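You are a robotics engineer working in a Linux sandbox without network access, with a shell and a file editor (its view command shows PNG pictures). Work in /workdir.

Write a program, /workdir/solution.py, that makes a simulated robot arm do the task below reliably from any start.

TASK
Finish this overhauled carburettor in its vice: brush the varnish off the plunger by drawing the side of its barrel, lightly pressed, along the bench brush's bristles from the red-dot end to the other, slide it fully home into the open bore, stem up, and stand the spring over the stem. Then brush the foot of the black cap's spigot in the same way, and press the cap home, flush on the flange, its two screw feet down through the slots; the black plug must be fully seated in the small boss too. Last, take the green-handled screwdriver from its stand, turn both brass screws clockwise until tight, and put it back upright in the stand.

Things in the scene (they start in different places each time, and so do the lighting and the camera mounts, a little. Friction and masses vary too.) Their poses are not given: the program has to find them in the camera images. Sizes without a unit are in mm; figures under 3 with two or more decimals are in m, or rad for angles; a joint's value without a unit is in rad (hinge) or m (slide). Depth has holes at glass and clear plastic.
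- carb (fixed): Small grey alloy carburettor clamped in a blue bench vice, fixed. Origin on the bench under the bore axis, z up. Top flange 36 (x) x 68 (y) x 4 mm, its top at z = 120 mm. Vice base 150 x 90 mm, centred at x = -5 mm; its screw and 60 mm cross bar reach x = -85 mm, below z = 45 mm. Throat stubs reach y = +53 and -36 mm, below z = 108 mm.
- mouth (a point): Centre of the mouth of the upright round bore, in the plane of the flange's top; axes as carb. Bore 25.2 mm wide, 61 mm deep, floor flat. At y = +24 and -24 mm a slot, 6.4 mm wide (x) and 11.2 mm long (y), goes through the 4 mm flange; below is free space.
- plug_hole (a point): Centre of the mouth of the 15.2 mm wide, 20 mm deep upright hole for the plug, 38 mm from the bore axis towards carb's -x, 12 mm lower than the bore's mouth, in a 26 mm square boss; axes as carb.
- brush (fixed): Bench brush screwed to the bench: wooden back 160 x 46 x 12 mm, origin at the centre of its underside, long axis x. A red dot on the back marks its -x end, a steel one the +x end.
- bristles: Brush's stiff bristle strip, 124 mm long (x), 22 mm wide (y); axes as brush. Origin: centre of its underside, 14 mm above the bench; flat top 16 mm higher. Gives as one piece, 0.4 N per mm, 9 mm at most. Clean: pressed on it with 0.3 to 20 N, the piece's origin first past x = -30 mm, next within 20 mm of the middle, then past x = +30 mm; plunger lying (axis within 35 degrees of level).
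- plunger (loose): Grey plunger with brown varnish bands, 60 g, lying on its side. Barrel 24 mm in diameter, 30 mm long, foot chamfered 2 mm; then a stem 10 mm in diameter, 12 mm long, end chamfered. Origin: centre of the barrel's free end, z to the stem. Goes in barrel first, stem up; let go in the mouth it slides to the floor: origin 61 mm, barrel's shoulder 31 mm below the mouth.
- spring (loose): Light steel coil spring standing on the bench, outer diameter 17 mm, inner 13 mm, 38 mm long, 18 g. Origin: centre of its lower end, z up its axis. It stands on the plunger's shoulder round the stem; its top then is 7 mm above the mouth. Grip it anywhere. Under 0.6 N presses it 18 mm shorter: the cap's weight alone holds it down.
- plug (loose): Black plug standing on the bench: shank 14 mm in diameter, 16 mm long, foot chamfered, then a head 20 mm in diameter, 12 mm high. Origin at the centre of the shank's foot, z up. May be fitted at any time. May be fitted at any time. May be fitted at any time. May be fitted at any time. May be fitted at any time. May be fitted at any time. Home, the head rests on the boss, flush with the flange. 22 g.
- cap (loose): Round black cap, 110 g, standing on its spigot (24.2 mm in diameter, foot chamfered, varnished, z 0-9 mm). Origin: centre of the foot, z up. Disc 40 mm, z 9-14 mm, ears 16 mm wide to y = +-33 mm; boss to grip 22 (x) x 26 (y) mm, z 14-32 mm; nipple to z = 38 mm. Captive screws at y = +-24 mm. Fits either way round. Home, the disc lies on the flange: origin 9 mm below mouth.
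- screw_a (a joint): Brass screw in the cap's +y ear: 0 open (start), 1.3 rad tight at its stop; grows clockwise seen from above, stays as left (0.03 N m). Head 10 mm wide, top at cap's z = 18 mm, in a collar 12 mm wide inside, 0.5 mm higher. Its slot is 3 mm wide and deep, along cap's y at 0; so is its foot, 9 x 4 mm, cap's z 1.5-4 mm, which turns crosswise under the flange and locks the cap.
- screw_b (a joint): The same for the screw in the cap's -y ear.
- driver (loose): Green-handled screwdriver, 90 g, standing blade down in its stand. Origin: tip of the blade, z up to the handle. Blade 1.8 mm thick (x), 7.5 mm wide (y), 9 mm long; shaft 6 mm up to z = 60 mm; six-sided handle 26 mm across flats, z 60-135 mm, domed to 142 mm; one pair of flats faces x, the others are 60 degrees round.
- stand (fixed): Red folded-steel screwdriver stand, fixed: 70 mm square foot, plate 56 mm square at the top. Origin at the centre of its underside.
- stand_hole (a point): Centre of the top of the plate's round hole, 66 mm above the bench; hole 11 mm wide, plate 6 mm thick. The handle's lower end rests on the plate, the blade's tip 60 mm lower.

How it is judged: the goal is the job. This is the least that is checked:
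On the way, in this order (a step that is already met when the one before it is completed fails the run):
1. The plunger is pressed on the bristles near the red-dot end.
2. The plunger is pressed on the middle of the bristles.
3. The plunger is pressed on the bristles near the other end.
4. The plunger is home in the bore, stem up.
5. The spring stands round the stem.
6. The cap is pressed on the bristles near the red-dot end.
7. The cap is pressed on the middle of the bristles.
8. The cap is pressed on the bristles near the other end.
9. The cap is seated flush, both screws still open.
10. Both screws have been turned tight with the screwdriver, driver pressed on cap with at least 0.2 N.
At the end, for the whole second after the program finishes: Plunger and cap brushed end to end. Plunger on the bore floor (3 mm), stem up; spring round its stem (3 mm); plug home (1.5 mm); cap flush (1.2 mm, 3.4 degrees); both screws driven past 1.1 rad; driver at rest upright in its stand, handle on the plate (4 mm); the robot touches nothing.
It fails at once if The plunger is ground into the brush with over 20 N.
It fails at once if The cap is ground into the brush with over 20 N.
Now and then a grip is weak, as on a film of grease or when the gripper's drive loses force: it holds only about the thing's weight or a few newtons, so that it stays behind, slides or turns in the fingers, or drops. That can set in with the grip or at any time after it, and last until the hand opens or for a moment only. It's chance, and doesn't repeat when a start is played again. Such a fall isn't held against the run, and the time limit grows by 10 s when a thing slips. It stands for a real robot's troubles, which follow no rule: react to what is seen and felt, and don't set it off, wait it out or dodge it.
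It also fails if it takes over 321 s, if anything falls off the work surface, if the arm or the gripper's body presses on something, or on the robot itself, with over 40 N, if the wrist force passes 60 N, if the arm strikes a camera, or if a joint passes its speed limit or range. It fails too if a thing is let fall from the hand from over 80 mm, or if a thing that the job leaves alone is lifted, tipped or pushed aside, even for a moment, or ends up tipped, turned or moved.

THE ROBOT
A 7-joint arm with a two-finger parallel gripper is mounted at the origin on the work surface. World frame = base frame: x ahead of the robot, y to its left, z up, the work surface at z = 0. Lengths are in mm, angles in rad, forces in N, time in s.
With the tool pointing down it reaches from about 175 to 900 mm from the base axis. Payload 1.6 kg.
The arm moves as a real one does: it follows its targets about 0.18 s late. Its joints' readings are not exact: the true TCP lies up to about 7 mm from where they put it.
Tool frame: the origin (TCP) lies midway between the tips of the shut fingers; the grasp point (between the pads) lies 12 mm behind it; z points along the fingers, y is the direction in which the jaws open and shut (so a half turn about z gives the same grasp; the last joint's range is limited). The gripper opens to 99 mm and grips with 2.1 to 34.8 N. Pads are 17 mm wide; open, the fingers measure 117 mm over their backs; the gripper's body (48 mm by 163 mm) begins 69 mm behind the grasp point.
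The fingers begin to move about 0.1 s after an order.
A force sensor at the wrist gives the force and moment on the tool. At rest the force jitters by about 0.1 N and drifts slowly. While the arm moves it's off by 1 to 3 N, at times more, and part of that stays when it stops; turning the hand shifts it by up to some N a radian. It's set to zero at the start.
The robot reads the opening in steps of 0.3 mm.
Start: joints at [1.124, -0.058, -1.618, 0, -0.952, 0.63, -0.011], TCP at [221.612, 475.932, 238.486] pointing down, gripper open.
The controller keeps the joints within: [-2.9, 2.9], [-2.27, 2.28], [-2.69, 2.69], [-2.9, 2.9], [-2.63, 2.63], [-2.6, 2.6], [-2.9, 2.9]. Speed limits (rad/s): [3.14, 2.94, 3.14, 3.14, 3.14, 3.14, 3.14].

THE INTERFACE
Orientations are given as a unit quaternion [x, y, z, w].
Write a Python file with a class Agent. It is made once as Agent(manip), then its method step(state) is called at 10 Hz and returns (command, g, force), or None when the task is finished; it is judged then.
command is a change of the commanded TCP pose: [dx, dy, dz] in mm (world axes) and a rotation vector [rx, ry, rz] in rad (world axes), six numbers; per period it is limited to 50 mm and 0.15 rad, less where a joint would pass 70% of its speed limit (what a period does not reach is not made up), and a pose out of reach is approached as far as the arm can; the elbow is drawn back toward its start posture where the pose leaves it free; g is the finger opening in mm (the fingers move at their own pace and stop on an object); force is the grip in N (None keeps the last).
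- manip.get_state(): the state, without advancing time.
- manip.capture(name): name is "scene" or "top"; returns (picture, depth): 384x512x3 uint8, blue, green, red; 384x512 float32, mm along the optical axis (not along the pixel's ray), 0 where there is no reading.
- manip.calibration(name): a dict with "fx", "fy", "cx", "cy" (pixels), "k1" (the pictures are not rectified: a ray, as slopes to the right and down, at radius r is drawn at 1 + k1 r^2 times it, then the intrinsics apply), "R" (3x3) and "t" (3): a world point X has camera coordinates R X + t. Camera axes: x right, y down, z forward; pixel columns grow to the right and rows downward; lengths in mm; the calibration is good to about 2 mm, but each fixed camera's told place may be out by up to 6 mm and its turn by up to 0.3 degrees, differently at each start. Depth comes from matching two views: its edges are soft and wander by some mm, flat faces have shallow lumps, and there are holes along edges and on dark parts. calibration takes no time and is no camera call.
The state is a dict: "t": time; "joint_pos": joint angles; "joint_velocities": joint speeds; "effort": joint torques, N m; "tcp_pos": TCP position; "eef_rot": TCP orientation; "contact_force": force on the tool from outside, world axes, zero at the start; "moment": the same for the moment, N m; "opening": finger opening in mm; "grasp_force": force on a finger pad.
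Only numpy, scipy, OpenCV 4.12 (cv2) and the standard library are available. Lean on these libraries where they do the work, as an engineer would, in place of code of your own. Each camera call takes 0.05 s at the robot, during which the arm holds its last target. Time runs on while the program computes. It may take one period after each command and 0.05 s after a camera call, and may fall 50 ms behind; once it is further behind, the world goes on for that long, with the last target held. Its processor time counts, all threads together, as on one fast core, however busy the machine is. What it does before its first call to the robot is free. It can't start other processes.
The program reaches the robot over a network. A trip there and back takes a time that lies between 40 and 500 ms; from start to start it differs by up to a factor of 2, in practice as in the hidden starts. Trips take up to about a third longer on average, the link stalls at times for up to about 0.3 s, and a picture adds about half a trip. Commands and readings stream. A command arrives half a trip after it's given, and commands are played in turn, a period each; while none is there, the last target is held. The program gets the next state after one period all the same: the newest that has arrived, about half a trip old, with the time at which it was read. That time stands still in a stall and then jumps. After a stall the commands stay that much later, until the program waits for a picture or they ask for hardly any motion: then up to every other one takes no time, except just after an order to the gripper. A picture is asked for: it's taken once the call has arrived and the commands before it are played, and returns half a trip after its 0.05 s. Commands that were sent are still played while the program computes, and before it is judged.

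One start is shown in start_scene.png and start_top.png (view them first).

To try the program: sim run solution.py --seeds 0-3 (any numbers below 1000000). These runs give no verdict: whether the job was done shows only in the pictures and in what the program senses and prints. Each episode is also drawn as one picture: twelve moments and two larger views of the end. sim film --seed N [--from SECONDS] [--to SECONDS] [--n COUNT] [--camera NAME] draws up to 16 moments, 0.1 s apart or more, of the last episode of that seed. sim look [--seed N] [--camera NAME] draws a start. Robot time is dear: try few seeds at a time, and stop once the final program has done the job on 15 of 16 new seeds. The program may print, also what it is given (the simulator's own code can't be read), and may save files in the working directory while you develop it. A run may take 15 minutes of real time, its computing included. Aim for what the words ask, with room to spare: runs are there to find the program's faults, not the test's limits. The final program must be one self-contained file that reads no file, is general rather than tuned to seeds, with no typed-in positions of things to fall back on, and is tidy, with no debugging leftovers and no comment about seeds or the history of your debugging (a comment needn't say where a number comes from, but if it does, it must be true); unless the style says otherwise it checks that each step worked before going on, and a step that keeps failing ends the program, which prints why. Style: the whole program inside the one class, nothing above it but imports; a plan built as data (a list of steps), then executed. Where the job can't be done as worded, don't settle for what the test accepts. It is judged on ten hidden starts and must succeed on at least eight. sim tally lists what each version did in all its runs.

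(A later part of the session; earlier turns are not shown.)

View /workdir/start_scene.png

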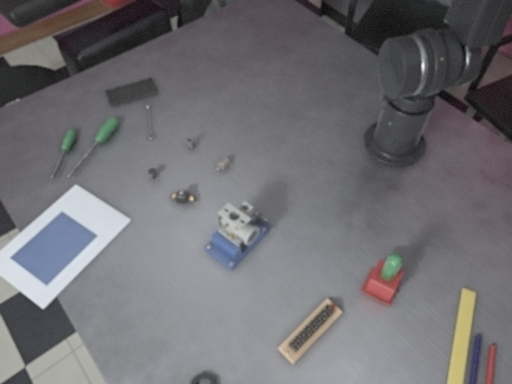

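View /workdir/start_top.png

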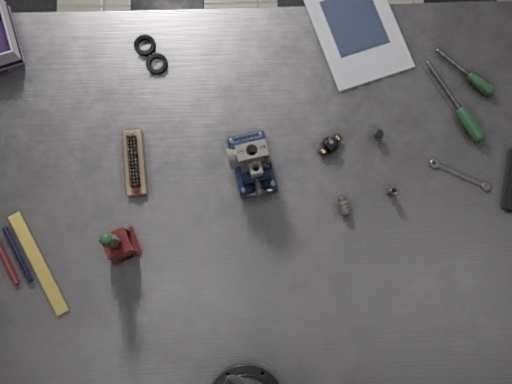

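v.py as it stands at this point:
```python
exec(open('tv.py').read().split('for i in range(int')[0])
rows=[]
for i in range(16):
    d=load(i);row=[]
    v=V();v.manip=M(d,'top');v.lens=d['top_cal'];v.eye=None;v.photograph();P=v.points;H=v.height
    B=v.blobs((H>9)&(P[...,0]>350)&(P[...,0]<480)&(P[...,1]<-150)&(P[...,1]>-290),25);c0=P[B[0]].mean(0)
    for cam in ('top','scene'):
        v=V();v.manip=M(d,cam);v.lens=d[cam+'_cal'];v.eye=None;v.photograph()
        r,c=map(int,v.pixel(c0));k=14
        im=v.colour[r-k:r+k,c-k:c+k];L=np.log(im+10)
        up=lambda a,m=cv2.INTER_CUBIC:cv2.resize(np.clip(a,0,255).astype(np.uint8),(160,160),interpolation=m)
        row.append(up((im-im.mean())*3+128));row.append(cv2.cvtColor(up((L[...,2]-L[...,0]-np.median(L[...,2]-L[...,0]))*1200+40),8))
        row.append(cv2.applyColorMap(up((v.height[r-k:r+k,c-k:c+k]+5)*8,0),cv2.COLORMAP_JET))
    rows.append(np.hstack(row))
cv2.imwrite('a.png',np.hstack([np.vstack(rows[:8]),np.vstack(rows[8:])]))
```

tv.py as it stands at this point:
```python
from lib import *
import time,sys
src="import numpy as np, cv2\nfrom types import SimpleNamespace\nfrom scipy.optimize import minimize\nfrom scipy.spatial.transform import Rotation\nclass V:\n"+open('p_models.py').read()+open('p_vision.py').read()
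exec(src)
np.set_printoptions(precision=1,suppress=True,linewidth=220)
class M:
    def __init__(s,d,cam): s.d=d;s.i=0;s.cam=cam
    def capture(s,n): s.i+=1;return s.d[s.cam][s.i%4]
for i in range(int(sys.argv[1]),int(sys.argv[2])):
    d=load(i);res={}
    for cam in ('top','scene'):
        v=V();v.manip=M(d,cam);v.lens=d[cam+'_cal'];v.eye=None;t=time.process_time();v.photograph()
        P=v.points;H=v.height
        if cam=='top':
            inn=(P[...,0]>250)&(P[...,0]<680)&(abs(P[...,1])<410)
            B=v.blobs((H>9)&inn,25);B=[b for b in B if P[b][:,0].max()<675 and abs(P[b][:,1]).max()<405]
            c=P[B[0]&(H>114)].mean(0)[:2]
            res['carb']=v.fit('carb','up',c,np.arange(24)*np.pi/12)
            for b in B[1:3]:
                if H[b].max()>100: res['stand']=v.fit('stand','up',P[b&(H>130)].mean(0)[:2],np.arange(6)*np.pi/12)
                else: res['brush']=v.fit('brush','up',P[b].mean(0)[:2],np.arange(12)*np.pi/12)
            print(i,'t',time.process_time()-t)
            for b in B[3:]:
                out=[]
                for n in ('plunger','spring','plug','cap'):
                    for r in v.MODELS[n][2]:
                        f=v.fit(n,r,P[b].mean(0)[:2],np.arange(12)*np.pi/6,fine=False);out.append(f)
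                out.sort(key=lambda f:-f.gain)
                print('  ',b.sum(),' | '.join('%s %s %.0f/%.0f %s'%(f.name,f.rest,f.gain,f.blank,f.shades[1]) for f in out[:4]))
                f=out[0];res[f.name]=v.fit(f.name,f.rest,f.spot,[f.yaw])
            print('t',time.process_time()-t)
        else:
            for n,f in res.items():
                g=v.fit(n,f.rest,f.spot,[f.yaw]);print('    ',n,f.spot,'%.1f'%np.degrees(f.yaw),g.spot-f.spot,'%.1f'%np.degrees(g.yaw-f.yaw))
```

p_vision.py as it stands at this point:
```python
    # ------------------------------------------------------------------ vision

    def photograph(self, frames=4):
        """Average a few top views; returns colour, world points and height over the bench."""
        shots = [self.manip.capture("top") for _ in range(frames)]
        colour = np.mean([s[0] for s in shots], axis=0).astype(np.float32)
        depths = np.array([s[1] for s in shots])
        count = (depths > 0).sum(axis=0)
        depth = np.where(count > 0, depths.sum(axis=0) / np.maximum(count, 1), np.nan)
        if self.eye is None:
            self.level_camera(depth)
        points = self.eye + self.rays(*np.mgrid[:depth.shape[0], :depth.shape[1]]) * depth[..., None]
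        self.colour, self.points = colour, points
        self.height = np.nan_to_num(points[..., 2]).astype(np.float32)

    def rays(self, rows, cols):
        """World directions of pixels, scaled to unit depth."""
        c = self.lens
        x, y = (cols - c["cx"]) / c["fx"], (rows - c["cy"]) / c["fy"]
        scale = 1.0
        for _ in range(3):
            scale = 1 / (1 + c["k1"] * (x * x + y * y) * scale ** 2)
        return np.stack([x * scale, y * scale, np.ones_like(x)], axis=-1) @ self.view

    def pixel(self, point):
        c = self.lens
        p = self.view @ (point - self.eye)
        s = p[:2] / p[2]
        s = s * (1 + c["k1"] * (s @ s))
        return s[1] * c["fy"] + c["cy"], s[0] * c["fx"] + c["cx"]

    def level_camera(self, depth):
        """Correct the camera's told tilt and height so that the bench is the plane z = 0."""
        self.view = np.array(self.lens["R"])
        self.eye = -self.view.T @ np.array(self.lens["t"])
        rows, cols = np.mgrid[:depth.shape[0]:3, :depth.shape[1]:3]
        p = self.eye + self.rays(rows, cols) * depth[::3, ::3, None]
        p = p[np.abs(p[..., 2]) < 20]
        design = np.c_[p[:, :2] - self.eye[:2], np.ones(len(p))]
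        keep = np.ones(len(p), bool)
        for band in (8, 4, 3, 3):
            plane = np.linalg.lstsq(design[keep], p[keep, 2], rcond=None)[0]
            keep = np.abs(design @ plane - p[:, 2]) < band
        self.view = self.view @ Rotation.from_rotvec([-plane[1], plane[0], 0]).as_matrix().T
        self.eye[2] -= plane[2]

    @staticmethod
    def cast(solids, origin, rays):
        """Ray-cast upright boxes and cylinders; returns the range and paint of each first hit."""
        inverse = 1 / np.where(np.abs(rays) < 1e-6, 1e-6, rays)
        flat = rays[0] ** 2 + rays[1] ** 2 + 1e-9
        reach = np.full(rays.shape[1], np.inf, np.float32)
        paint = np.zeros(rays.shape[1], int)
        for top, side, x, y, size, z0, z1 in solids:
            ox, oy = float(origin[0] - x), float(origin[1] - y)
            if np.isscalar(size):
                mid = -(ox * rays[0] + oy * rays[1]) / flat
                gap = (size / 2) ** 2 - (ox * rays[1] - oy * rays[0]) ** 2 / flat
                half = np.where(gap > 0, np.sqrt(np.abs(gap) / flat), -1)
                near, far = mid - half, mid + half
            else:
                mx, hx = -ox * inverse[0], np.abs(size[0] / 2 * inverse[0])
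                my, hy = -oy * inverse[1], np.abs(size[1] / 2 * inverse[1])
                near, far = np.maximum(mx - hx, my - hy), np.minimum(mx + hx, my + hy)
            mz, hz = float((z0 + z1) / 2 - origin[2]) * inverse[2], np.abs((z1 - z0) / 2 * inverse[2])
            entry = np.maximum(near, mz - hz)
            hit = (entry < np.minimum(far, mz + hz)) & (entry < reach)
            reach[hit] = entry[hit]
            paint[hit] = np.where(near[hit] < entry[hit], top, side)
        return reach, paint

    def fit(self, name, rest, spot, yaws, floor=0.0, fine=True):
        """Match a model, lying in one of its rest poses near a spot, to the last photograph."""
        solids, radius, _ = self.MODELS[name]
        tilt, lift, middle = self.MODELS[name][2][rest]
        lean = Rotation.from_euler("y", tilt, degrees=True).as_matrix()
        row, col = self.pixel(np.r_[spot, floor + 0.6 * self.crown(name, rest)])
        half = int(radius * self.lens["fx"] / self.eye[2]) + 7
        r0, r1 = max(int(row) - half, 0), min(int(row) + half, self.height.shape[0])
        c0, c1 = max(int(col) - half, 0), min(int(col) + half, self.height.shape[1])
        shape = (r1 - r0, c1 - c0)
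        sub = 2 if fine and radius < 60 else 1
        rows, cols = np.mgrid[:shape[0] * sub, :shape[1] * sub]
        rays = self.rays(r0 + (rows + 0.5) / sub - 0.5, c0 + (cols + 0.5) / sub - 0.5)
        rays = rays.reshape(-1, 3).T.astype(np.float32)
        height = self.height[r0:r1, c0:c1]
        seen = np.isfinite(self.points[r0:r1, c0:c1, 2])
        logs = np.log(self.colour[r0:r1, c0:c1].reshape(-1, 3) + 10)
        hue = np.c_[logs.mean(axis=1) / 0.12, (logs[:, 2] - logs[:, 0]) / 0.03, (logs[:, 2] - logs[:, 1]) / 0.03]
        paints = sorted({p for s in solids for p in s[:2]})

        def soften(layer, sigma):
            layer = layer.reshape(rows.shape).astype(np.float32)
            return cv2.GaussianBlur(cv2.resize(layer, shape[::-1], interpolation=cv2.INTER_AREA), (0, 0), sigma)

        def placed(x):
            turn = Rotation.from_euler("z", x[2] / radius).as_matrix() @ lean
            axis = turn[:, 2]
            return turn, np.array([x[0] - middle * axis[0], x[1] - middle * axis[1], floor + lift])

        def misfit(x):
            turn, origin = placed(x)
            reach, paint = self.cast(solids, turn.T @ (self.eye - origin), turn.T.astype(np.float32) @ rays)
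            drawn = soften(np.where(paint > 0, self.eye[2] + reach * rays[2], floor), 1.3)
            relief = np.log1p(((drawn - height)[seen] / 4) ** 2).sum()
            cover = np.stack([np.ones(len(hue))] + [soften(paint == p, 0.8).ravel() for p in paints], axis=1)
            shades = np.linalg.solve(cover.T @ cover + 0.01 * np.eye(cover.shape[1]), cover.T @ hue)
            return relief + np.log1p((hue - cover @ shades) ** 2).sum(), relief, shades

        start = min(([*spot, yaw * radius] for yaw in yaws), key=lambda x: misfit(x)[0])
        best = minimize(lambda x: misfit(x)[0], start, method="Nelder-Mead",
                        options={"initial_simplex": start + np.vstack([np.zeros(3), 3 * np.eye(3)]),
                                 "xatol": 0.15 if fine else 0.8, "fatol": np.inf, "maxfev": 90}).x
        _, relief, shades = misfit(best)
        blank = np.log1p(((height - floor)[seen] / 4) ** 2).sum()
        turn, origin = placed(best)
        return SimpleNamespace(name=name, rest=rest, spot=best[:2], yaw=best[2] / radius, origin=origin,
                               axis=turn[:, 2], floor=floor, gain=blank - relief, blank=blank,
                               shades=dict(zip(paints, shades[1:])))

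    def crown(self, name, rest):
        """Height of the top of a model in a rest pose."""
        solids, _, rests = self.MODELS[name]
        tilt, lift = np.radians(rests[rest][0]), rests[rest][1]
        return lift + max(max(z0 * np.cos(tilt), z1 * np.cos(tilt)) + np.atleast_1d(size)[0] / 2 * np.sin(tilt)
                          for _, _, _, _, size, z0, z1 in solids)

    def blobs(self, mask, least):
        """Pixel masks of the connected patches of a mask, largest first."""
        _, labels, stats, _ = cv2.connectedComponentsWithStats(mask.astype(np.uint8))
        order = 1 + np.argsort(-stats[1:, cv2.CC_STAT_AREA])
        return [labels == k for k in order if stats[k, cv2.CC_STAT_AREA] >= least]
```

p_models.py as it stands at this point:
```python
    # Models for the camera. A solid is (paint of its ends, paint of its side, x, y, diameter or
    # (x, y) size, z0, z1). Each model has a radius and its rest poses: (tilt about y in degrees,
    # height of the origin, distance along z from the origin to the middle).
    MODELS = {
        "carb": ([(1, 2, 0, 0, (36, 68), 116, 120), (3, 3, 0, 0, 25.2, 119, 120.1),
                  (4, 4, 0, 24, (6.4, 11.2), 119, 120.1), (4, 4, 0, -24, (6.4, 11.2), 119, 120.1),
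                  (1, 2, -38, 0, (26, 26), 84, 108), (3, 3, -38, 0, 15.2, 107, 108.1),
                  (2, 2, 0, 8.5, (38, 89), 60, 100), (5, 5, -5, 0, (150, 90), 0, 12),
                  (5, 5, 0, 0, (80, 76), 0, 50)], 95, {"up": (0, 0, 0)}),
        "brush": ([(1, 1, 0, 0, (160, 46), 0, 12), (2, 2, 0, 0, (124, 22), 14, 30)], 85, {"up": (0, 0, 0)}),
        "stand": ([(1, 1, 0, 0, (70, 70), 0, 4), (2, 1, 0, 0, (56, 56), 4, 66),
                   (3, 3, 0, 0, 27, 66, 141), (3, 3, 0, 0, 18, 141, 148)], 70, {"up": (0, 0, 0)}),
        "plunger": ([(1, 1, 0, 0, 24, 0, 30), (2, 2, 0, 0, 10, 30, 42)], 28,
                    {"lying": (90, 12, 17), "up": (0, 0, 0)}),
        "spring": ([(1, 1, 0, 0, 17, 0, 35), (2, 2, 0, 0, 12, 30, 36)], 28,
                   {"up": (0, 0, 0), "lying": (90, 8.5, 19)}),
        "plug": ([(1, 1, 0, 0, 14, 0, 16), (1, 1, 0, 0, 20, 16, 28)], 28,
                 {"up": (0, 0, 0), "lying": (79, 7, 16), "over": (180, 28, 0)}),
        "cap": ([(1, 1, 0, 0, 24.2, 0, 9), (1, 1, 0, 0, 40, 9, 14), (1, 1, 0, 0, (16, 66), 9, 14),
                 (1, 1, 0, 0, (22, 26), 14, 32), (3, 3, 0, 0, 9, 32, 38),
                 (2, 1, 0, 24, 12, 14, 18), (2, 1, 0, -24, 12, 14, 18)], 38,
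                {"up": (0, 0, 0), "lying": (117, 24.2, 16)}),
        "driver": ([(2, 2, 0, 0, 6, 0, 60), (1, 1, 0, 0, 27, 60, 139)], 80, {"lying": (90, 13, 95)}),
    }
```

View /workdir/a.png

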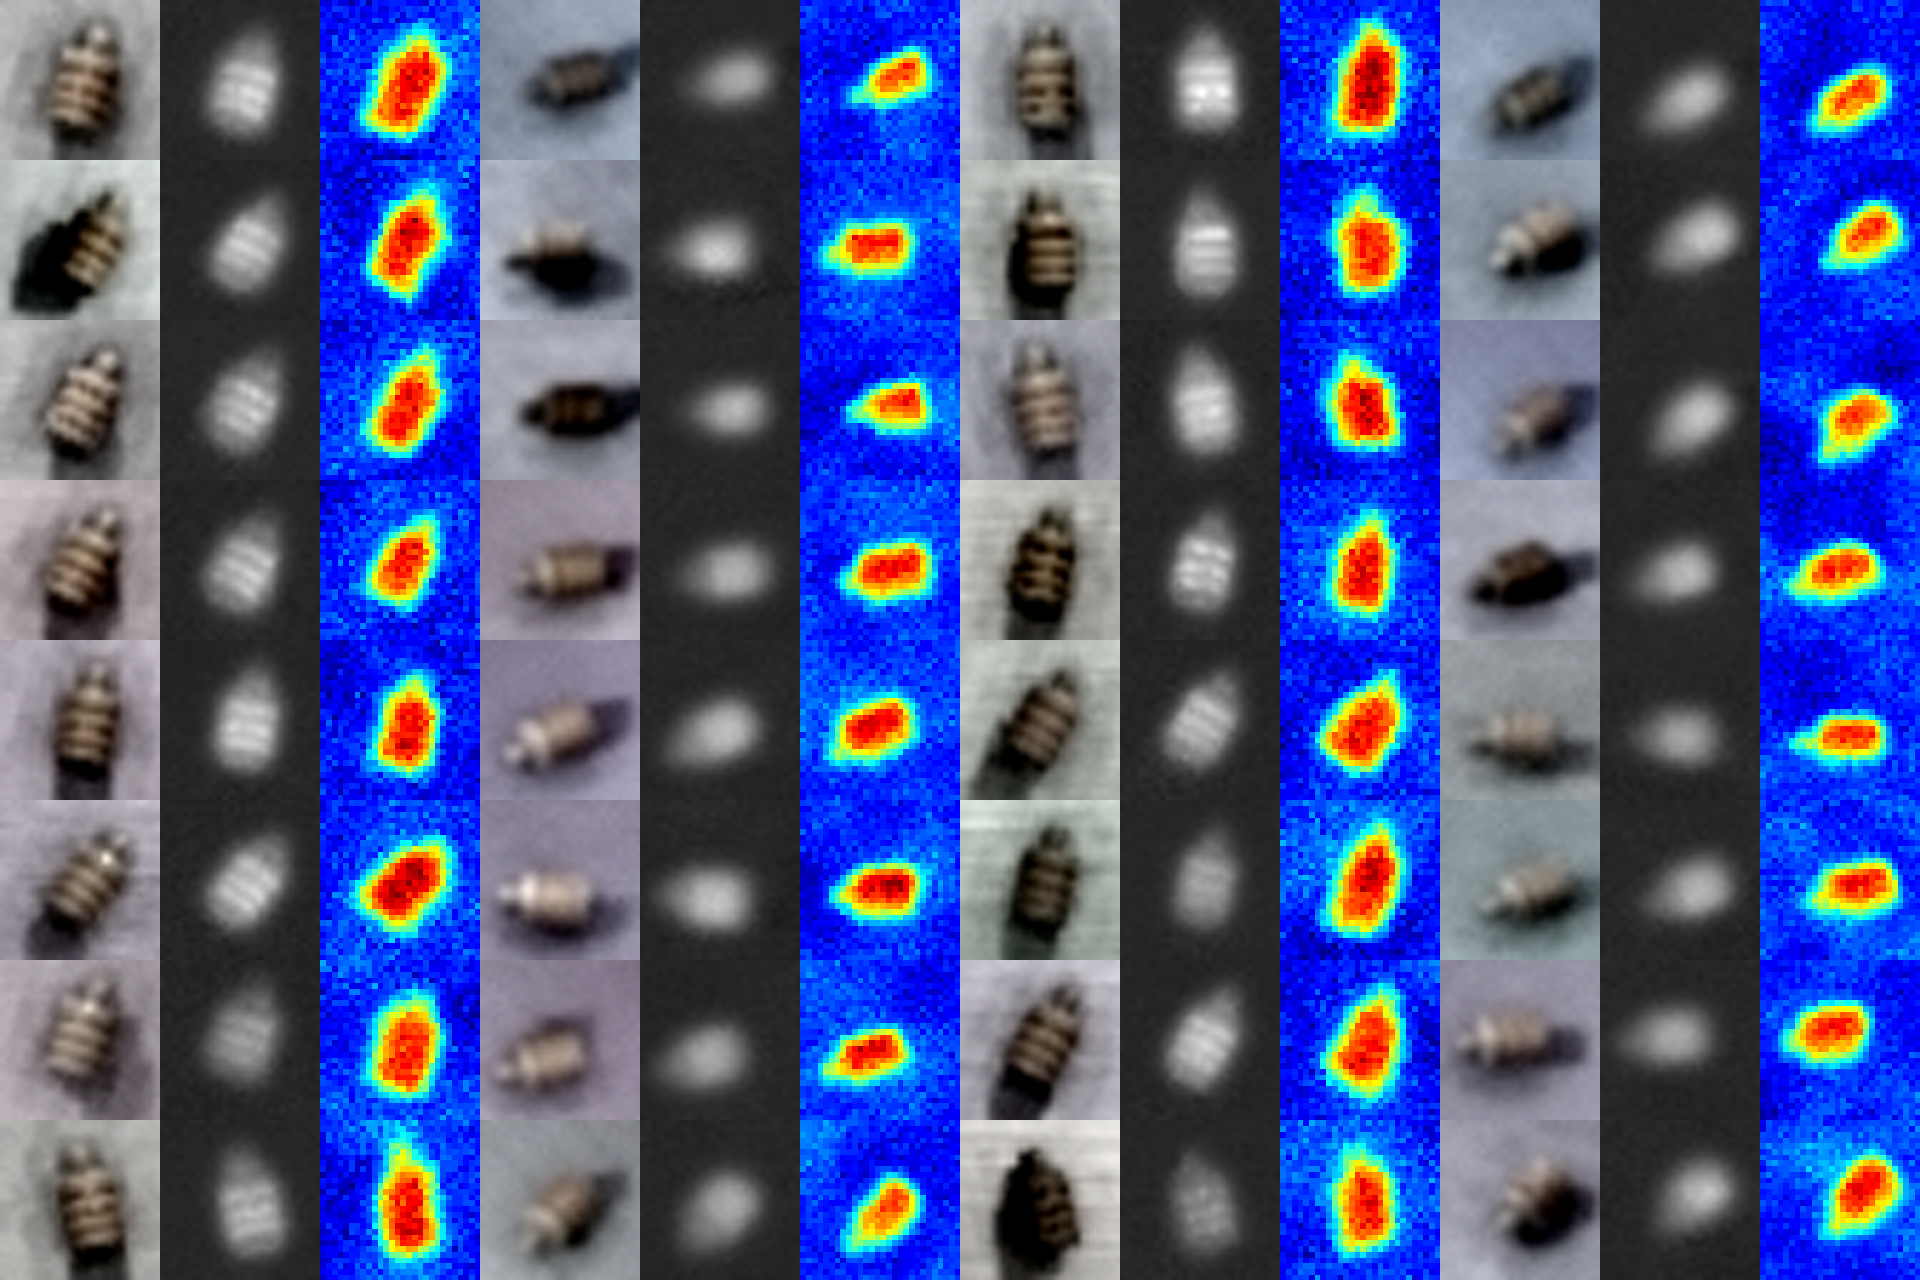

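```bash
cd /workdir; cat > v.py <<'E'
exec(open('tv.py').read().split('for i in range(int')[0])
rows=[]
for i in range(16):
    d=load(i);row=[]
    v=V();v.manip=M(d,'top');v.lens=d['top_cal'];v.eye=None;v.photograph();P=v.points;H=v.height
    B=v.blobs((H>9)&(P[...,0]>350)&(P[...,0]<660)&(P[...,1]<-150)&(P[...,1]>-405),35)
    for b in B[2:4]:
        r,c=map(int,v.pixel(P[b].mean(0)));k=12
        im=v.colour[r-k:r+k,c-k:c+k];L=np.log(im+10)
        up=lambda a,m=cv2.INTER_CUBIC:cv2.resize(np.clip(a,0,255).astype(np.uint8),(160,160),interpolation=m)
        row.append(up(im/np.median(im)*150,0));row.append(cv2.cvtColor(up((L[...,2]-L[...,1]-np.median(L[...,2]-L[...,1]))*3000+128),8))
        row.append(cv2.applyColorMap(up((v.height[r-k:r+k,c-k:c+k]+5)*7,0),cv2.COLORMAP_JET))
    rows.append(np.hstack(row))
cv2.imwrite('a.png',np.hstack([np.vstack(rows[:8]),np.vstack(rows[8:])]))
E
python3 v.py
```

View /workdir/a.png

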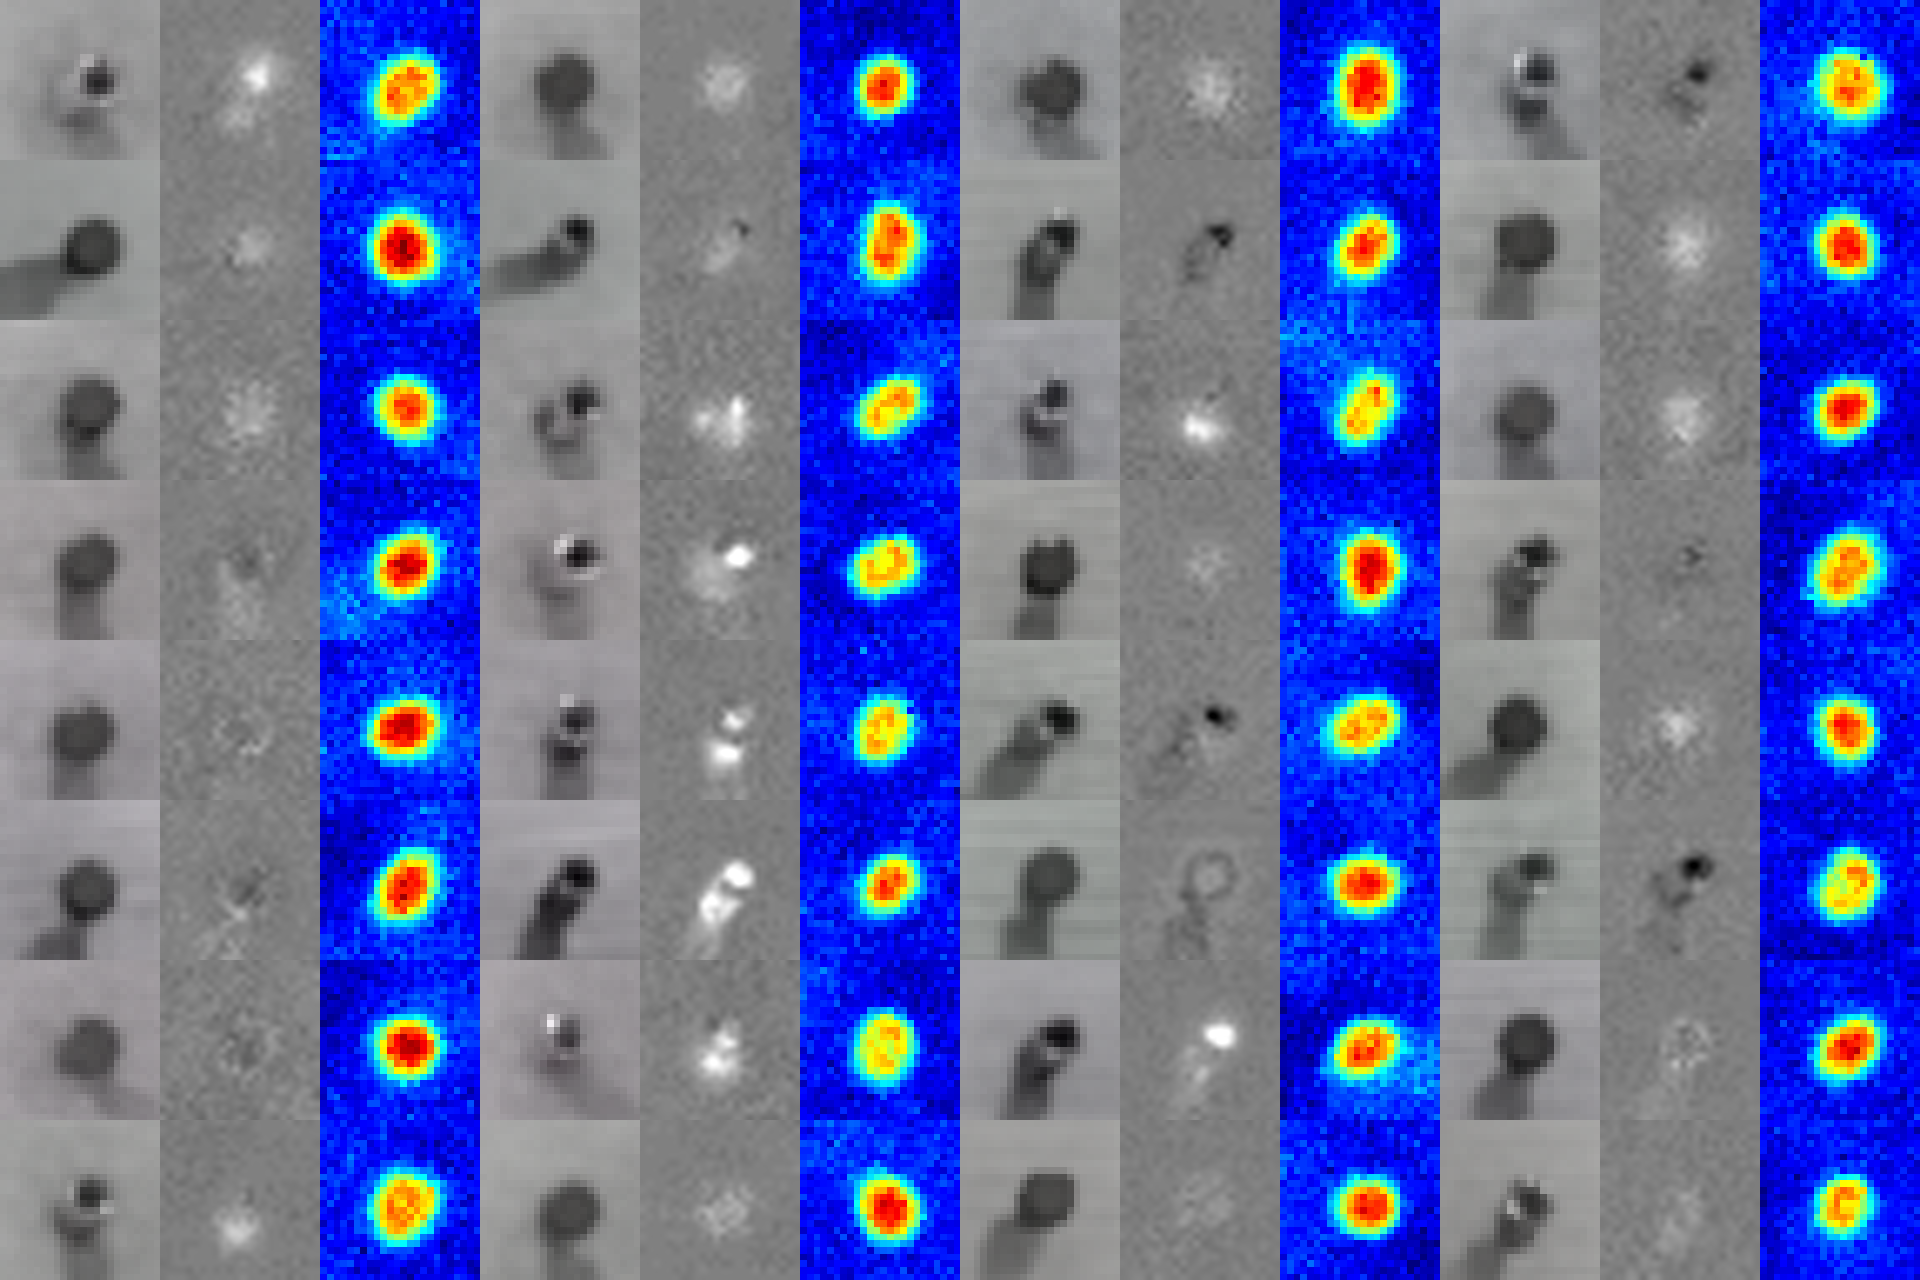

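```bash
cd /workdir; python3 - <<'E'
s=open('p_vision.py').read()
s=s.replace("""hue = np.c_[logs.mean(axis=1) / 0.12, (logs[:, 2] - logs[:, 0]) / 0.03, (logs[:, 2] - logs[:, 1]) / 0.03]""",
"""hue = np.c_[logs.mean(axis=1) / 0.15, (logs[:, 2] - logs[:, 0]) / 0.025]
        hue -= np.median(hue, axis=0)""")
s=s.replace("""            drawn = soften(np.where(paint > 0, self.eye[2] + reach * rays[2], floor), 1.3)
            relief = np.log1p(((drawn - height)[seen] / 4) ** 2).sum()""","""            reach[paint == self.HOLE] += 18
            drawn = soften(np.where(paint > 0, self.eye[2] + reach * rays[2], floor), 1.3)
            relief = np.log1p(((drawn - height)[seen] / 7) ** 2).sum()""")
s=s.replace("soften(paint == p, 0.8)","soften(paint == p, 0.9)")
s=s.replace("""        _, relief, shades = misfit(best)
        blank = np.log1p(((height - floor)[seen] / 4) ** 2).sum()""","""        cost, relief, shades = misfit(best)
        blank = np.log1p(((height - floor)[seen] / 7) ** 2).sum() + np.log1p(hue ** 2).sum()""")
s=s.replace("gain=blank - relief","gain=blank - cost")
s=s.replace("""        start = min(([*spot, yaw * radius] for yaw in yaws), key=lambda x: misfit(x)[0])
        best = minimize(lambda x: misfit(x)[0], start, method="Nelder-Mead",
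                        options={"initial_simplex": start + np.vstack([np.zeros(3), 3 * np.eye(3)]),
                                 "xatol": 0.15 if fine else 0.8, "fatol": np.inf, "maxfev": 90}).x
""","""        def refined(start):
            return minimize(lambda x: misfit(x)[0], start, method="Nelder-Mead",
                            options={"initial_simplex": start + np.vstack([np.zeros(3), 3 * np.eye(3)]),
                                     "xatol": 0.1 if fine else 0.5, "fatol": np.inf, "maxfev": 120})

        start = min((np.r_[spot, yaw * radius] for yaw in yaws), key=lambda x: misfit(x)[0])
        starts = [start, start + [0, 0, np.pi * radius]] if 0 < tilt < 180 else [start]
        best = min(map(refined, starts), key=lambda r: r.fun).x
""")
open('p_vision.py','w').write(s)
s=open('p_models.py').read()
s=s.replace("    MODELS = {","    HOLE = 9\n    MODELS = {").replace("(3, 3, 0, 0, 25.2","(HOLE, 1, 0, 0, 25.2").replace("(3, 3, -38, 0, 15.2","(HOLE, 1, -38, 0, 15.2")
s=s.replace("[(1, 1, 0, 0, 17, 0, 35), (2, 2, 0, 0, 12, 30, 36)]","[(2, 1, 0, 0, 17, 0, 37.9), (HOLE, 1, 0, 0, 13, 37, 38)]")
open('p_models.py','w').write(s)
E
OMP_NUM_THREADS=1 python3 tv.py 0 16 | cut -c1-170
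```

```text
0 t 0.19486764500000003
   317 cap up 1724/3259 [-7.   2.7] | cap lying 1236/3259 [-6.   3.3] | plunger lying 646/3091 [-6.9  1.7] | spring lying 222/3101 [-7.6  2.9]
   171 plunger lying 845/1463 [-1.7  4.3] | spring lying 621/1462 [-1.5  4.6] | plunger up 603/1459 [-1.6  4.7] | cap up 551/1575 [-1.9  2.7]
   80 spring up 238/555 [-2.3 -0.2] | plug lying 221/564 [-2.4  0. ] | plug over 206/558 [-2.6 -0.1] | plug up 195/558 [-2.5 -0. ]
   58 plug over 353/750 [-5.1  0.8] | spring up 341/753 [-3.1  0.1] | plug up 330/750 [-5.2  0.8] | plug lying 328/750 [-4.7  0.6]
t 0.9925724580000002
     carb [545.3 -10.8] 337.2 [-5.7 -1.8] 1.5
     brush [573.9 273.9] 6.7 [-4.7 -1.2] -0.2
     stand [373.1 314.3] 62.6 [-7.5 -1.7] 0.3
     cap [ 606.1 -318.4] 164.7 [-4.  -4.6] 0.3
     plunger [ 432.8 -230.7] 517.5 [-4.5 -2.9] 192.8
     spring [ 475.4 -369.9] 40.4 [-5.4 -5.9] 15.7
     plug [ 550.5 -227.2] 37.3 [-9.7 -5.7] 19.3
1 t 0.18512199899999993
   225 cap up 1234/2928 [-8.   2.5] | cap lying 693/2928 [-6.7  3.2] | plunger lying 364/2782 [-7.6  1.6] | spring lying 100/2782 [-8.8  2.7]
   154 plunger lying 823/1502 [-2.3  4.2] | spring lying 647/1502 [-2.4  4.3] | plunger up 585/1518 [-2.9  4.4] | plug lying 521/1502 [-2.6  4.7]
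   92 spring up 421/844 [-5.1  0.2] | plug up 397/838 [-5.9  0.7] | plug lying 352/838 [-5.5  0.6] | plug over 333/838 [-5.9  0.7]
   78 spring up 315/675 [-4.9 -0.1] | plug lying 274/673 [-4.7 -0.1] | plug up 262/673 [-4.8 -0.1] | spring lying 258/673 [-4.2 -0.1]
t 0.9261526739999999
     carb [530.6  59.4] 20.5 [ 3.9 -3.4] 0.5
     brush [541.1 260.3] -1.9 [ 5.6 -2.9] -0.8
     stand [364.6 264.5] 1.9 [ 5.  -4.4] 0.0
     cap [ 570.3 -213.7] 127.9 [ 5.5 -1.8] 1.7
     plunger [ 399.1 -234.7] 506.6 [ 7.4 -4. ] 182.6
     spring [ 586.5 -301.9] 64.6 [ 4.8 -0.9] -2.3
2 t 0.1876714879999999
   245 cap up 1384/3073 [-7.7  2.6] | cap lying 816/3073 [-6.6  3.9] | plunger lying 306/2767 [-6.3  1.7] | plunger up 52/2760 [-6.2  6.5]
   152 plunger lying 726/1349 [-1.2  4. ] | spring lying 571/1351 [-1.   4.3] | plunger up 507/1340 [-1.5  4.3] | plug lying 453/1349 [-1.   4.6]
   67 plug lying 362/798 [-4.9  0.5] | plug over 346/795 [-5.1  0.6] | plug up 345/795 [-5.1  0.6] | spring lying 342/798 [-4.6  0.4]
   60 spring up 217/517 [-3.4  0.3] | plug lying 203/516 [-3.1  0.1] | plug over 203/516 [-3.5  0.2] | spring lying 165/516 [-2.9  0.1]
t 0.9682441169999998
     carb [518.4  -6.2] 340.6 [-3.8 -0.1] 2.3
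     brush [559.3 268.4] 167.2 [-2.8  1.8] 0.3
     stand [355.8 300.2] 69.8 [-4.6 -0.4] 0.3
     cap [ 558.9 -209. ] 54.8 [-3.5  1.4] -0.8
     plunger [ 432.  -226.3] 150.4 [-3.6  0.7] 177.7
     plug [ 588.8 -341.7] 343.3 [-4.7 -5.1] 192.0
     spring [ 464.8 -350.3] 8.2 [-4.3 -2.8] 6.3
3 t 0.16429738699999952
   258 cap up 1545/2794 [-6.9  1.6] | cap lying 977/2794 [-6.   2.4] | plunger lying 469/2548 [-6.5  0.8] | spring lying 137/2548 [-7.   1.4]
   117 plunger lying 670/1306 [-1.6  4.1] | spring lying 557/1311 [-1.4  4.2] | plunger up 490/1304 [-2.   4.3] | plug lying 480/1311 [-1.5  4.6]
   79 plug up 385/736 [-4.8  0.4] | spring up 381/730 [-4.6  0.4] | plug over 361/736 [-4.9  0.4] | plug lying 356/746 [-4.6  0.4]
   65 plug over 175/510 [-2.8  0.2] | spring up 171/508 [-2.9  0.1] | plug lying 165/510 [-2.8  0.2] | plug up 140/510 [-2.7  0.2]
t 0.9284209829999996
     carb [506.2 -12.8] 2.7 [0.6 3.2] 1.7
     brush [533.6 257.5] 170.1 [-1.   2.5] 0.1
     stand [377.6 267.8] -0.4 [-1.6  0.2] 1.6
     cap [ 544.8 -190. ] 123.2 [0.1 3.8] -1.2
     plunger [ 407.8 -226.7] 516.3 [1.5 3.1] 180.4
     plug [ 482.6 -364.9] 5.7 [-0.5 -5.6] 9.3
4 t 0.17566469299999987
   239 cap up 1275/3211 [-7.7  2.9] | cap lying 819/3211 [-6.3  3.4] | plunger lying 523/2911 [-7.6  1.8] | spring lying 250/2920 [-8.6  3.6]
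   133 plunger lying 821/1371 [-2.   4.5] | spring lying 643/1371 [-1.6  4.8] | plunger up 606/1370 [-2.2  4.8] | plug lying 535/1371 [-1.9  5.1]
   81 plug up 411/781 [-4.9  0.8] | spring up 398/771 [-5.2  0.6] | plug over 396/781 [-4.9  0.8] | plug lying 349/781 [-4.6  0.7]
   62 spring lying 215/595 [-3.6 -0.2] | plug lying 214/595 [-4.1 -0.2] | spring up 199/592 [-5.7 -0.1] | plug over 190/592 [-4.6 -0.2]
t 0.9390297689999993
     carb [559.2  13.1] 340.8 [ 1.4 -0.5] 1.3
     brush [557.6 253.8] 169.6 [0.1 1.5] 1.2
     stand [382.  292.4] -2.1 [-1.1 -0.6] 0.6
     cap [ 588.5 -336.9] 19.5 [6.1 0.9] 2.1
     plunger [ 429.2 -207.4] 532.0 [ 4.6 -2.7] 180.0
     plug [ 465.5 -368.1] 7.9 [4.1 0.5] 2.1
     spring [ 564.5 -193.4] 180.8 [-5.9  2.6] -4.9
5 t 0.16668316600000033
   298 cap up 1653/3571 [-8.3  2.3] | cap lying 1054/3571 [-7.2  3.1] | plunger lying 488/3180 [-8.7  1.3] | spring lying 110/3182 [-7.9  2.2]
   169 plunger lying 904/1497 [-1.8  4.4] | plunger up 678/1509 [-2.5  4.5] | spring lying 633/1477 [-1.5  4.6] | cap up 590/1730 [-2.1  2.6]
   81 spring up 370/917 [-5.3  0.2] | plug up 360/917 [-5.6  0.6] | spring lying 359/911 [-4.7  0.4] | plug over 345/917 [-5.3  0.6]
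   59 spring up 276/915 [-7.7 -0.3] | spring lying 266/924 [-6.1 -0.3] | plug lying 239/921 [-6.4 -0.3] | plug over 222/921 [-6.5 -0.3]
t 0.9990811759999998
     carb [550.7  40.7] 349.3 [5.5 3. ] 0.9
     brush [531.6 253.9] 167.2 [3.4 3.9] 0.1
     stand [341.8 319.6] 74.4 [ 4.4 -0.1] 1.0
     cap [ 470.7 -352.7] 111.0 [8.9 1.6] -0.3
     plunger [ 405.4 -236.2] 134.4 [ 6.3 -0. ] -6.4
     spring [ 606.4 -344. ] 67.8 [8.3 4. ] -17.8
6 t 0.17633191300000028
   248 cap up 1379/2361 [-4.7  0.8] | cap lying 938/2361 [-4.2  1.4] | plunger lying 622/2175 [-4.5  0.4] | spring lying 340/2177 [-4.6  0.3]
   163 plunger lying 672/1265 [-1.4  3.1] | spring lying 517/1266 [-1.6  3.1] | plunger up 475/1258 [-1.5  3.1] | plug lying 463/1265 [-1.5  3.5]
   78 plug up 386/627 [-4.1  0.4] | spring up 362/627 [-3.   0.2] | plug over 358/627 [-4.1  0.4] | plug lying 290/631 [-3.5  0.3]
   69 plug over 216/580 [-2.7  0.1] | spring up 216/577 [-2.9  0.3] | plug lying 206/580 [-2.4  0.1] | plug up 188/580 [-2.5  0.1]
t 0.9224579159999999
     carb [531.9   1.1] -6.1 [ 5.1 -2. ] 1.6
     brush [572.8 268.9] -4.8 [ 7.6 -2.8] -0.0
     stand [369.2 270.9] 20.0 [ 4.3 -3.5] -0.1
     cap [ 586.1 -323.7] 155.2 [ 5.6 -3.4] -1.7
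     plunger [ 396.4 -244.8] 180.8 [ 7.8 -1.9] 165.6
     plug [ 567.9 -223.1] 4.0 [ 2.6 -6.6] 7.3
7 t 0.17263665399999972
   294 cap up 1600/3125 [-6.7  2. ] | cap lying 975/3125 [-5.7  3. ] | plunger lying 478/2912 [-6.4  0.7] | spring lying 130/2912 [-6.8  1.6]
   169 plunger lying 832/1378 [-1.6  3.8] | spring lying 629/1378 [-1.4  3.9] | cap up 590/1500 [-2.   2.3] | plunger up 562/1379 [-2.   3.9]
   82 spring up 296/625 [-4.3  0.5] | plug lying 255/632 [-3.6  0.2] | plug up 246/629 [-3.5  0.2] | plug over 244/629 [-3.6  0.3]
   74 plug up 360/717 [-4.6  0.4] | plug over 349/717 [-4.6  0.4] | spring up 333/715 [-4.5  0.2] | plug lying 316/721 [-4.2  0.3]
t 0.9473478360000005
     carb [535.4  50. ] 347.4 [4.2 2.1] 0.4
     brush [536.5 273.6] 9.0 [6.3 2.8] -0.2
     stand [372.8 288.3] 78.7 [5.4 1. ] -0.7
     cap [ 450.3 -367.5] 145.6 [2.3 3.5] -2.6
     plunger [ 429.  -207.8] 185.2 [5.7 3.9] 192.3
     spring [ 547.8 -223.6] 0.3 [-0.6  1.4] -0.1
     plug [ 599.3 -325.4] 34.6 [1.6 1.8] -4.4
8 t 0.18506976900000005
   293 cap up 1543/3121 [-7.8  2.6] | cap lying 1041/3121 [-6.7  3.6] | plunger lying 480/2952 [-8.2  1.9] | spring lying 69/2954 [-8.7  2.9]
   175 plunger lying 936/1578 [-2.1  4.7] | cap up 674/1722 [-2.1  2.9] | plunger up 645/1564 [-2.   5.2] | spring lying 641/1578 [-1.8  5.2]
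   92 spring up 420/774 [-2.8  0.3] | plug up 419/777 [-5.   1.1] | plug over 380/777 [-5.1  1.1] | plug lying 355/789 [-4.6  0.9]
   81 spring up 294/710 [-4.7 -1. ] | plug lying 247/726 [-3.5 -1. ] | plug up 244/726 [-3.7 -1.2] | plug over 243/726 [-3.7 -1.1]
t 0.9658137379999996
     carb [522.5  55.6] 13.0 [1.2 4.9] 0.1
     brush [574.  251.6] -4.0 [1.3 5.1] 0.2
     stand [346.4 286. ] 76.0 [0.6 4. ] -0.9
     cap [ 601.9 -330.2] 139.8 [2.6 5. ] -1.0
     plunger [ 412.  -227.8] -9.7 [0.4 5.9] 8.7
     spring [ 580.  -227.5] 4.0 [5.4 4.1] -18.5
9 t 0.15970951899999974
   236 cap up 1312/3132 [-9.   2.5] | cap lying 753/3132 [-7.9  3.7] | plunger lying 304/2905 [-8.   1.5] | spring lying -33/2895 [-9.4  3. ]
   148 plunger lying 839/1486 [-2.2  4.3] | spring lying 690/1481 [-2.   4.4] | plunger up 608/1486 [-2.8  4.4] | plug lying 540/1486 [-2.1  4.9]
   68 spring up 296/725 [-5.8 -0.2] | spring lying 274/739 [-4.6 -0.2] | plug lying 274/739 [-5.  -0.2] | plug over 254/730 [-5.2 -0.2]
   67 plug up 393/837 [-5.6  1. ] | spring up 382/837 [-3.7  0.4] | plug over 376/837 [-5.7  1. ] | plug lying 375/839 [-5.3  0.9]
t 0.9432221980000008
     carb [561.9  -4.4] 13.1 [-9.4 -2.1] 0.8
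     brush [570.6 279.9] 12.1 [-10.2  -1.8] 0.0
     stand [348.  290.1] 63.7 [-10.   -3.2] 3.8
     cap [ 559.6 -195.6] 15.1 [-7.1 -0.1] -2.4
     plunger [ 415.8 -213.3] 180.3 [-6.6 -0.1] 192.0
     spring [ 615.2 -337.2] 66.6 [-5.9 -2.3] 11.8
     plug [ 484.2 -350. ] 65.8 [-7.   0.7] 8.8
10 t 0.1980980739999989
   292 cap up 1602/3140 [-6.5  3. ] | cap lying 1031/3140 [-5.4  4. ] | plunger lying 449/2978 [-6.2  1.8] | spring lying 156/2981 [-6.8  2.2]
   142 plunger lying 790/1328 [-1.3  4.7] | spring lying 625/1327 [-1.1  4.7] | plunger up 569/1329 [-1.5  4.9] | plug lying 510/1328 [-1.2  5.2]
   70 spring up 222/620 [-5.  0.] | plug lying 204/620 [-3.3 -0.3] | spring lying 203/625 [-3.1 -0.2] | plug over 191/620 [-3.7 -0.2]
   64 plug over 364/811 [-4.6  1.3] | plug up 340/811 [-4.6  1.3] | plug lying 338/818 [-4.4  1.1] | spring up 335/801 [-5.4  1.1]
t 0.9352813809999994
     carb [561.7 -20.3] 343.3 [0.1 9.1] 0.2
     brush [556.1 238.7] 9.8 [-1.4 10.3] 0.1
     stand [363.2 311.6] 80.1 [-2.6  9.2] 1.5
     cap [ 467.9 -376.4] 147.0 [1.5 8. ] -0.4
     plunger [ 407.8 -215. ] 12.2 [-1.4  7.6] 2.7
     spring [ 552.9 -200.5] 44.6 [-1.   8.6] -16.9
     plug [ 595.8 -324.6] 5.4 [-3.7  6.2] -6.6
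11 t 0.17229419399999912
   297 cap up 1595/3199 [-8.   2.3] | cap lying 1001/3199 [-6.9  3. ] | plunger lying 387/3042 [-7.2  1.2] | spring lying 74/3055 [-8.1  1.7]
   141 plunger lying 904/1424 [-2.9  4. ] | spring lying 683/1424 [-2.5  4.1] | plunger up 636/1418 [-3.1  4.4] | plug lying 571/1424 [-2.9  4.7]
   83 spring up 319/748 [-5.1 -0.2] | spring lying 304/759 [-4.3 -0.1] | plug lying 292/755 [-4.6 -0.1] | plug up 266/751 [-4.6 -0.1]
   83 plug up 383/822 [-6.4  0.8] | spring up 382/816 [-5.3  0.3] | plug over 336/822 [-6.5  0.8] | plug lying 330/822 [-5.8  0.6]
t 0.9306972519999999
     carb [506.   13.4] 338.6 [ 1.7 -3.2] 0.4
     brush [532.2 279.1] 169.8 [ 2.  -3.1] -0.4
     stand [383.8 298.6] 0.8 [ 2.5 -3.7] 0.9
     cap [ 462.5 -364. ] 149.2 [ 3.1 -0.2] 0.7
     plunger [ 418.8 -229.4] 529.9 [ 6.4 -1.4] 179.1
     spring [ 608.7 -339.5] 1.9 [ 2.2 -4.1] -2.7
     plug [ 582.1 -221.6] 1.6 [ 1.3 -1. ] 3.1
12 t 0.15753749000000106
   242 cap up 1431/3070 [-9.3  1.9] | cap lying 928/3070 [-8.2  3. ] | plunger lying 445/2827 [-8.4  1.5] | spring lying 198/2807 [-10.7   3.2]
   150 plunger lying 925/1538 [-2.6  4. ] | spring lying 674/1538 [-2.6  4.2] | plunger up 660/1550 [-3.4  4.1] | cap up 587/1691 [-2.8  2.3]
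   70 spring lying 293/795 [-4.3 -0. ] | plug lying 261/795 [-4.5 -0. ] | spring up 248/789 [-4.7 -0.1] | plug over 212/797 [-4.7 -0. ]
   60 spring up 332/820 [-4.7  0.2] | plug lying 330/818 [-6.   0.4] | plug over 329/820 [-6.4  0.5] | plug up 319/820 [-6.3  0.5]
t 0.9359696300000007
     carb [513.7  53.3] 344.9 [0.1 4.5] 1.0
     brush [543.7 248. ] 169.1 [1.5 4.5] 0.0
     stand [383.4 310.4] 0.5 [-1.2  3.3] 0.5
     cap [ 591.4 -335.8] 24.4 [2.9 1.7] -2.6
     plunger [ 407.7 -212.9] 141.4 [1.4 3. ] -9.7
     spring [ 564.4 -190.9] 1.7 [5.5 5.6] -15.4
13 t 0.16848597500000295
   277 cap up 1606/2899 [-6.  1.] | cap lying 1096/2899 [-5.1  1.5] | plunger lying 632/2594 [-4.9  0.3] | spring lying 368/2586 [-5.6  0.6]
   169 plunger lying 926/1419 [-2.9  3. ] | spring lying 683/1419 [-2.6  3.3] | plunger up 650/1442 [-3.1  3.3] | cap up 615/1680 [-2.5  1.8]
   72 spring up 361/748 [-4.2 -0. ] | spring lying 357/737 [-4.9  0.1] | plug lying 354/737 [-5.2  0.1] | plug up 335/737 [-5.2  0.2]
   72 spring up 236/690 [-4.  -0.2] | spring lying 234/689 [-3.3 -0.2] | plug lying 231/689 [-3.5 -0.2] | plug over 231/689 [-3.8 -0.3]
t 0.9067706810000011
     carb [555.8  47.9] 349.2 [-3.2  2. ] 0.4
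     brush [532.4 280. ] 165.5 [-2.5  1. ] 0.3
     stand [384.9 321.3] 17.6 [-2.6  0.3] -0.3
     cap [ 552.5 -196.3] 5.7 [-1.9  4.1] 2.7
     plunger [ 418.2 -248.2] 343.6 [-2.5  3.1] -2.6
     spring [ 473.6 -347.4] 6.2 [1.2 6. ] -10.2
14 t 0.17246743399999787
   245 cap up 1442/3146 [-8.1  3.3] | cap lying 872/3146 [-6.7  4.1] | plunger lying 487/2935 [-6.9  3.1] | plunger up 208/2947 [-6.7  7. ]
   162 plunger lying 938/1547 [-2.7  4.1] | spring lying 730/1534 [-2.2  4.4] | plunger up 663/1554 [-2.7  4.5] | cap up 608/1734 [-2.7  2.4]
   70 spring up 312/828 [-6.5 -0.6] | spring lying 298/826 [-5.2 -0.3] | plug lying 295/826 [-5.6 -0.4] | plug over 249/825 [-5.8 -0.4]
   67 spring up 378/789 [-4.5  0.1] | plug up 348/786 [-6.4  0.6] | plug lying 344/783 [-6.   0.4] | spring lying 328/783 [-5.3  0.3]
t 0.9175912769999996
     carb [550.2   7.8] 17.4 [ 1.6 -8.1] 0.3
     brush [556.  268.3] 6.3 [ 3.5 -4.7] 0.3
     stand [359.  299.6] 65.2 [-0.5 -5.2] -0.1
     cap [ 470.9 -374.9] 36.5 [  2.4 -10.1] 1.9
     plunger [ 403.9 -219.6] 334.4 [ -0.6 -11.1] 3.8
     spring [ 557.1 -185.1] 5.0 [ 3.  -7.6] 6.9
15 t 0.1752703930000017
   286 cap up 1699/2679 [-5.8  1. ] | cap lying 1242/2679 [-5.2  1.6] | plunger lying 643/2434 [-4.7  0.6] | spring lying 371/2434 [-5.5  1.3]
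   154 plunger lying 865/1463 [-3.7  2.6] | spring lying 698/1463 [-3.6  2.7] | cap up 608/1680 [-3.4  1.5] | plunger up 586/1472 [-4.4  2.6]
   66 spring up 334/699 [-4.1  0.2] | plug up 319/688 [-5.3  0.5] | plug lying 317/683 [-4.9  0.4] | plug over 310/688 [-5.1  0.4]
   56 spring up 215/617 [-5.   0.2] | plug lying 211/612 [-3.9  0.1] | spring lying 209/612 [-3.6  0.1] | plug over 205/615 [-4.   0.1]
t 1.006986953000002
     carb [547.5  43. ] 339.6 [-6. -3.] 0.3
     stand [364.9 319.1] 20.0 [-5.5 -2.6] 1.0
     brush [560.1 246.7] -4.3 [-5.6 -2. ] -0.8
     cap [ 478.8 -355.9] 22.5 [-5.1 -1.1] 5.0
     plunger [ 418.6 -235. ] 11.5 [-8.6 -1.7] 16.4
     spring [ 560.4 -192. ] 8.6 [-8.3 -2.7] 21.2
```

```bash
cd /workdir; python3 - <<'E'
s=open('p_vision.py').read()
s=s.replace("""hue = np.c_[logs.mean(axis=1) / 0.15, (logs[:, 2] - logs[:, 0]) / 0.025]
""","""hue = np.c_[logs.mean(axis=1), logs[:, 2] - logs[:, 0]] * ((0, 70) if name == "plunger" else (7, 40))
""")
open('p_vision.py','w').write(s)
E
cat > v.py <<'E'
exec(open('tv.py').read().split('for i in range(int')[0])
for i in range(16):
    d=load(i);row=[]
    v=V();v.manip=M(d,'top');v.lens=d['top_cal'];v.eye=None;v.photograph();P=v.points;H=v.height
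    w=V();w.manip=M(d,'scene');w.lens=d['scene_cal'];w.eye=None;w.photograph()
    B=v.blobs((H>9)&(P[...,0]>350)&(P[...,0]<660)&(P[...,1]<-150)&(P[...,1]>-405),35)
    f=v.fit('plunger','lying',P[B[1]].mean(0)[:2],np.arange(12)*np.pi/6);g=w.fit('plunger','lying',f.spot,[f.yaw])
    gray=v.colour.mean(2);D=cv2.dilate(gray,cv2.getStructuringElement(cv2.MORPH_ELLIPSE,(5,5)))/cv2.medianBlur(gray.astype(np.uint8),31)
    print(i,'%.1f %.1f'%(np.degrees(f.yaw),np.degrees(g.yaw)),f.shades,sorted('%.2f/%.0f'%(D[b].min(),np.sort(H[b])[-6:].mean()) for b in B[2:4]))
E
python3 v.py
```

```text
0 339.3 342.4 {1: array([0. , 7.6]), 2: array([0. , 3.8])} ['0.45/26', '0.72/24']
1 331.1 328.6 {1: array([0. , 7.3]), 2: array([0. , 3.5])} ['0.45/30', '0.54/25']
2 327.0 334.0 {1: array([0. , 6.9]), 2: array([0. , 3.6])} ['0.51/25', '0.73/22']
3 335.5 333.8 {1: array([0., 7.]), 2: array([0. , 2.9])} ['0.49/29', '0.77/21']
4 352.1 352.1 {1: array([0. , 7.9]), 2: array([0. , 4.8])} ['0.48/29', '0.59/21']
5 315.4 324.0 {1: array([0. , 7.5]), 2: array([0. , 3.8])} ['0.44/25', '0.49/27']
6 166.1 338.8 {1: array([0. , 5.5]), 2: array([0. , 0.3])} ['0.54/30', '0.79/21']
7 10.1 15.9 {1: array([0. , 6.6]), 2: array([0., 4.])} ['0.49/28', '0.69/23']
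8 -9.6 -1.8 {1: array([0. , 8.6]), 2: array([0. , 4.2])} ['0.45/27', '0.68/24']
9 -1.0 -0.6 {1: array([0. , 7.5]), 2: array([0. , 4.2])} ['0.44/27', '0.52/26']
10 11.7 11.3 {1: array([0. , 8.3]), 2: array([0. , 4.9])} ['0.52/28', '0.66/22']
11 349.6 345.2 {1: array([0. , 7.2]), 2: array([0. , 4.1])} ['0.41/28', '0.56/23']
12 324.6 326.1 {1: array([0. , 6.9]), 2: array([0. , 3.9])} ['0.38/26', '0.59/22']
13 342.9 342.1 {1: array([0. , 5.5]), 2: array([0. , 2.3])} ['0.48/26', '0.65/22']
14 335.7 334.3 {1: array([0. , 7.4]), 2: array([0. , 4.4])} ['0.41/28', '0.51/26']
15 8.5 19.4 {1: array([0. , 4.7]), 2: array([0. , 1.9])} ['0.50/26', '0.66/23']
```

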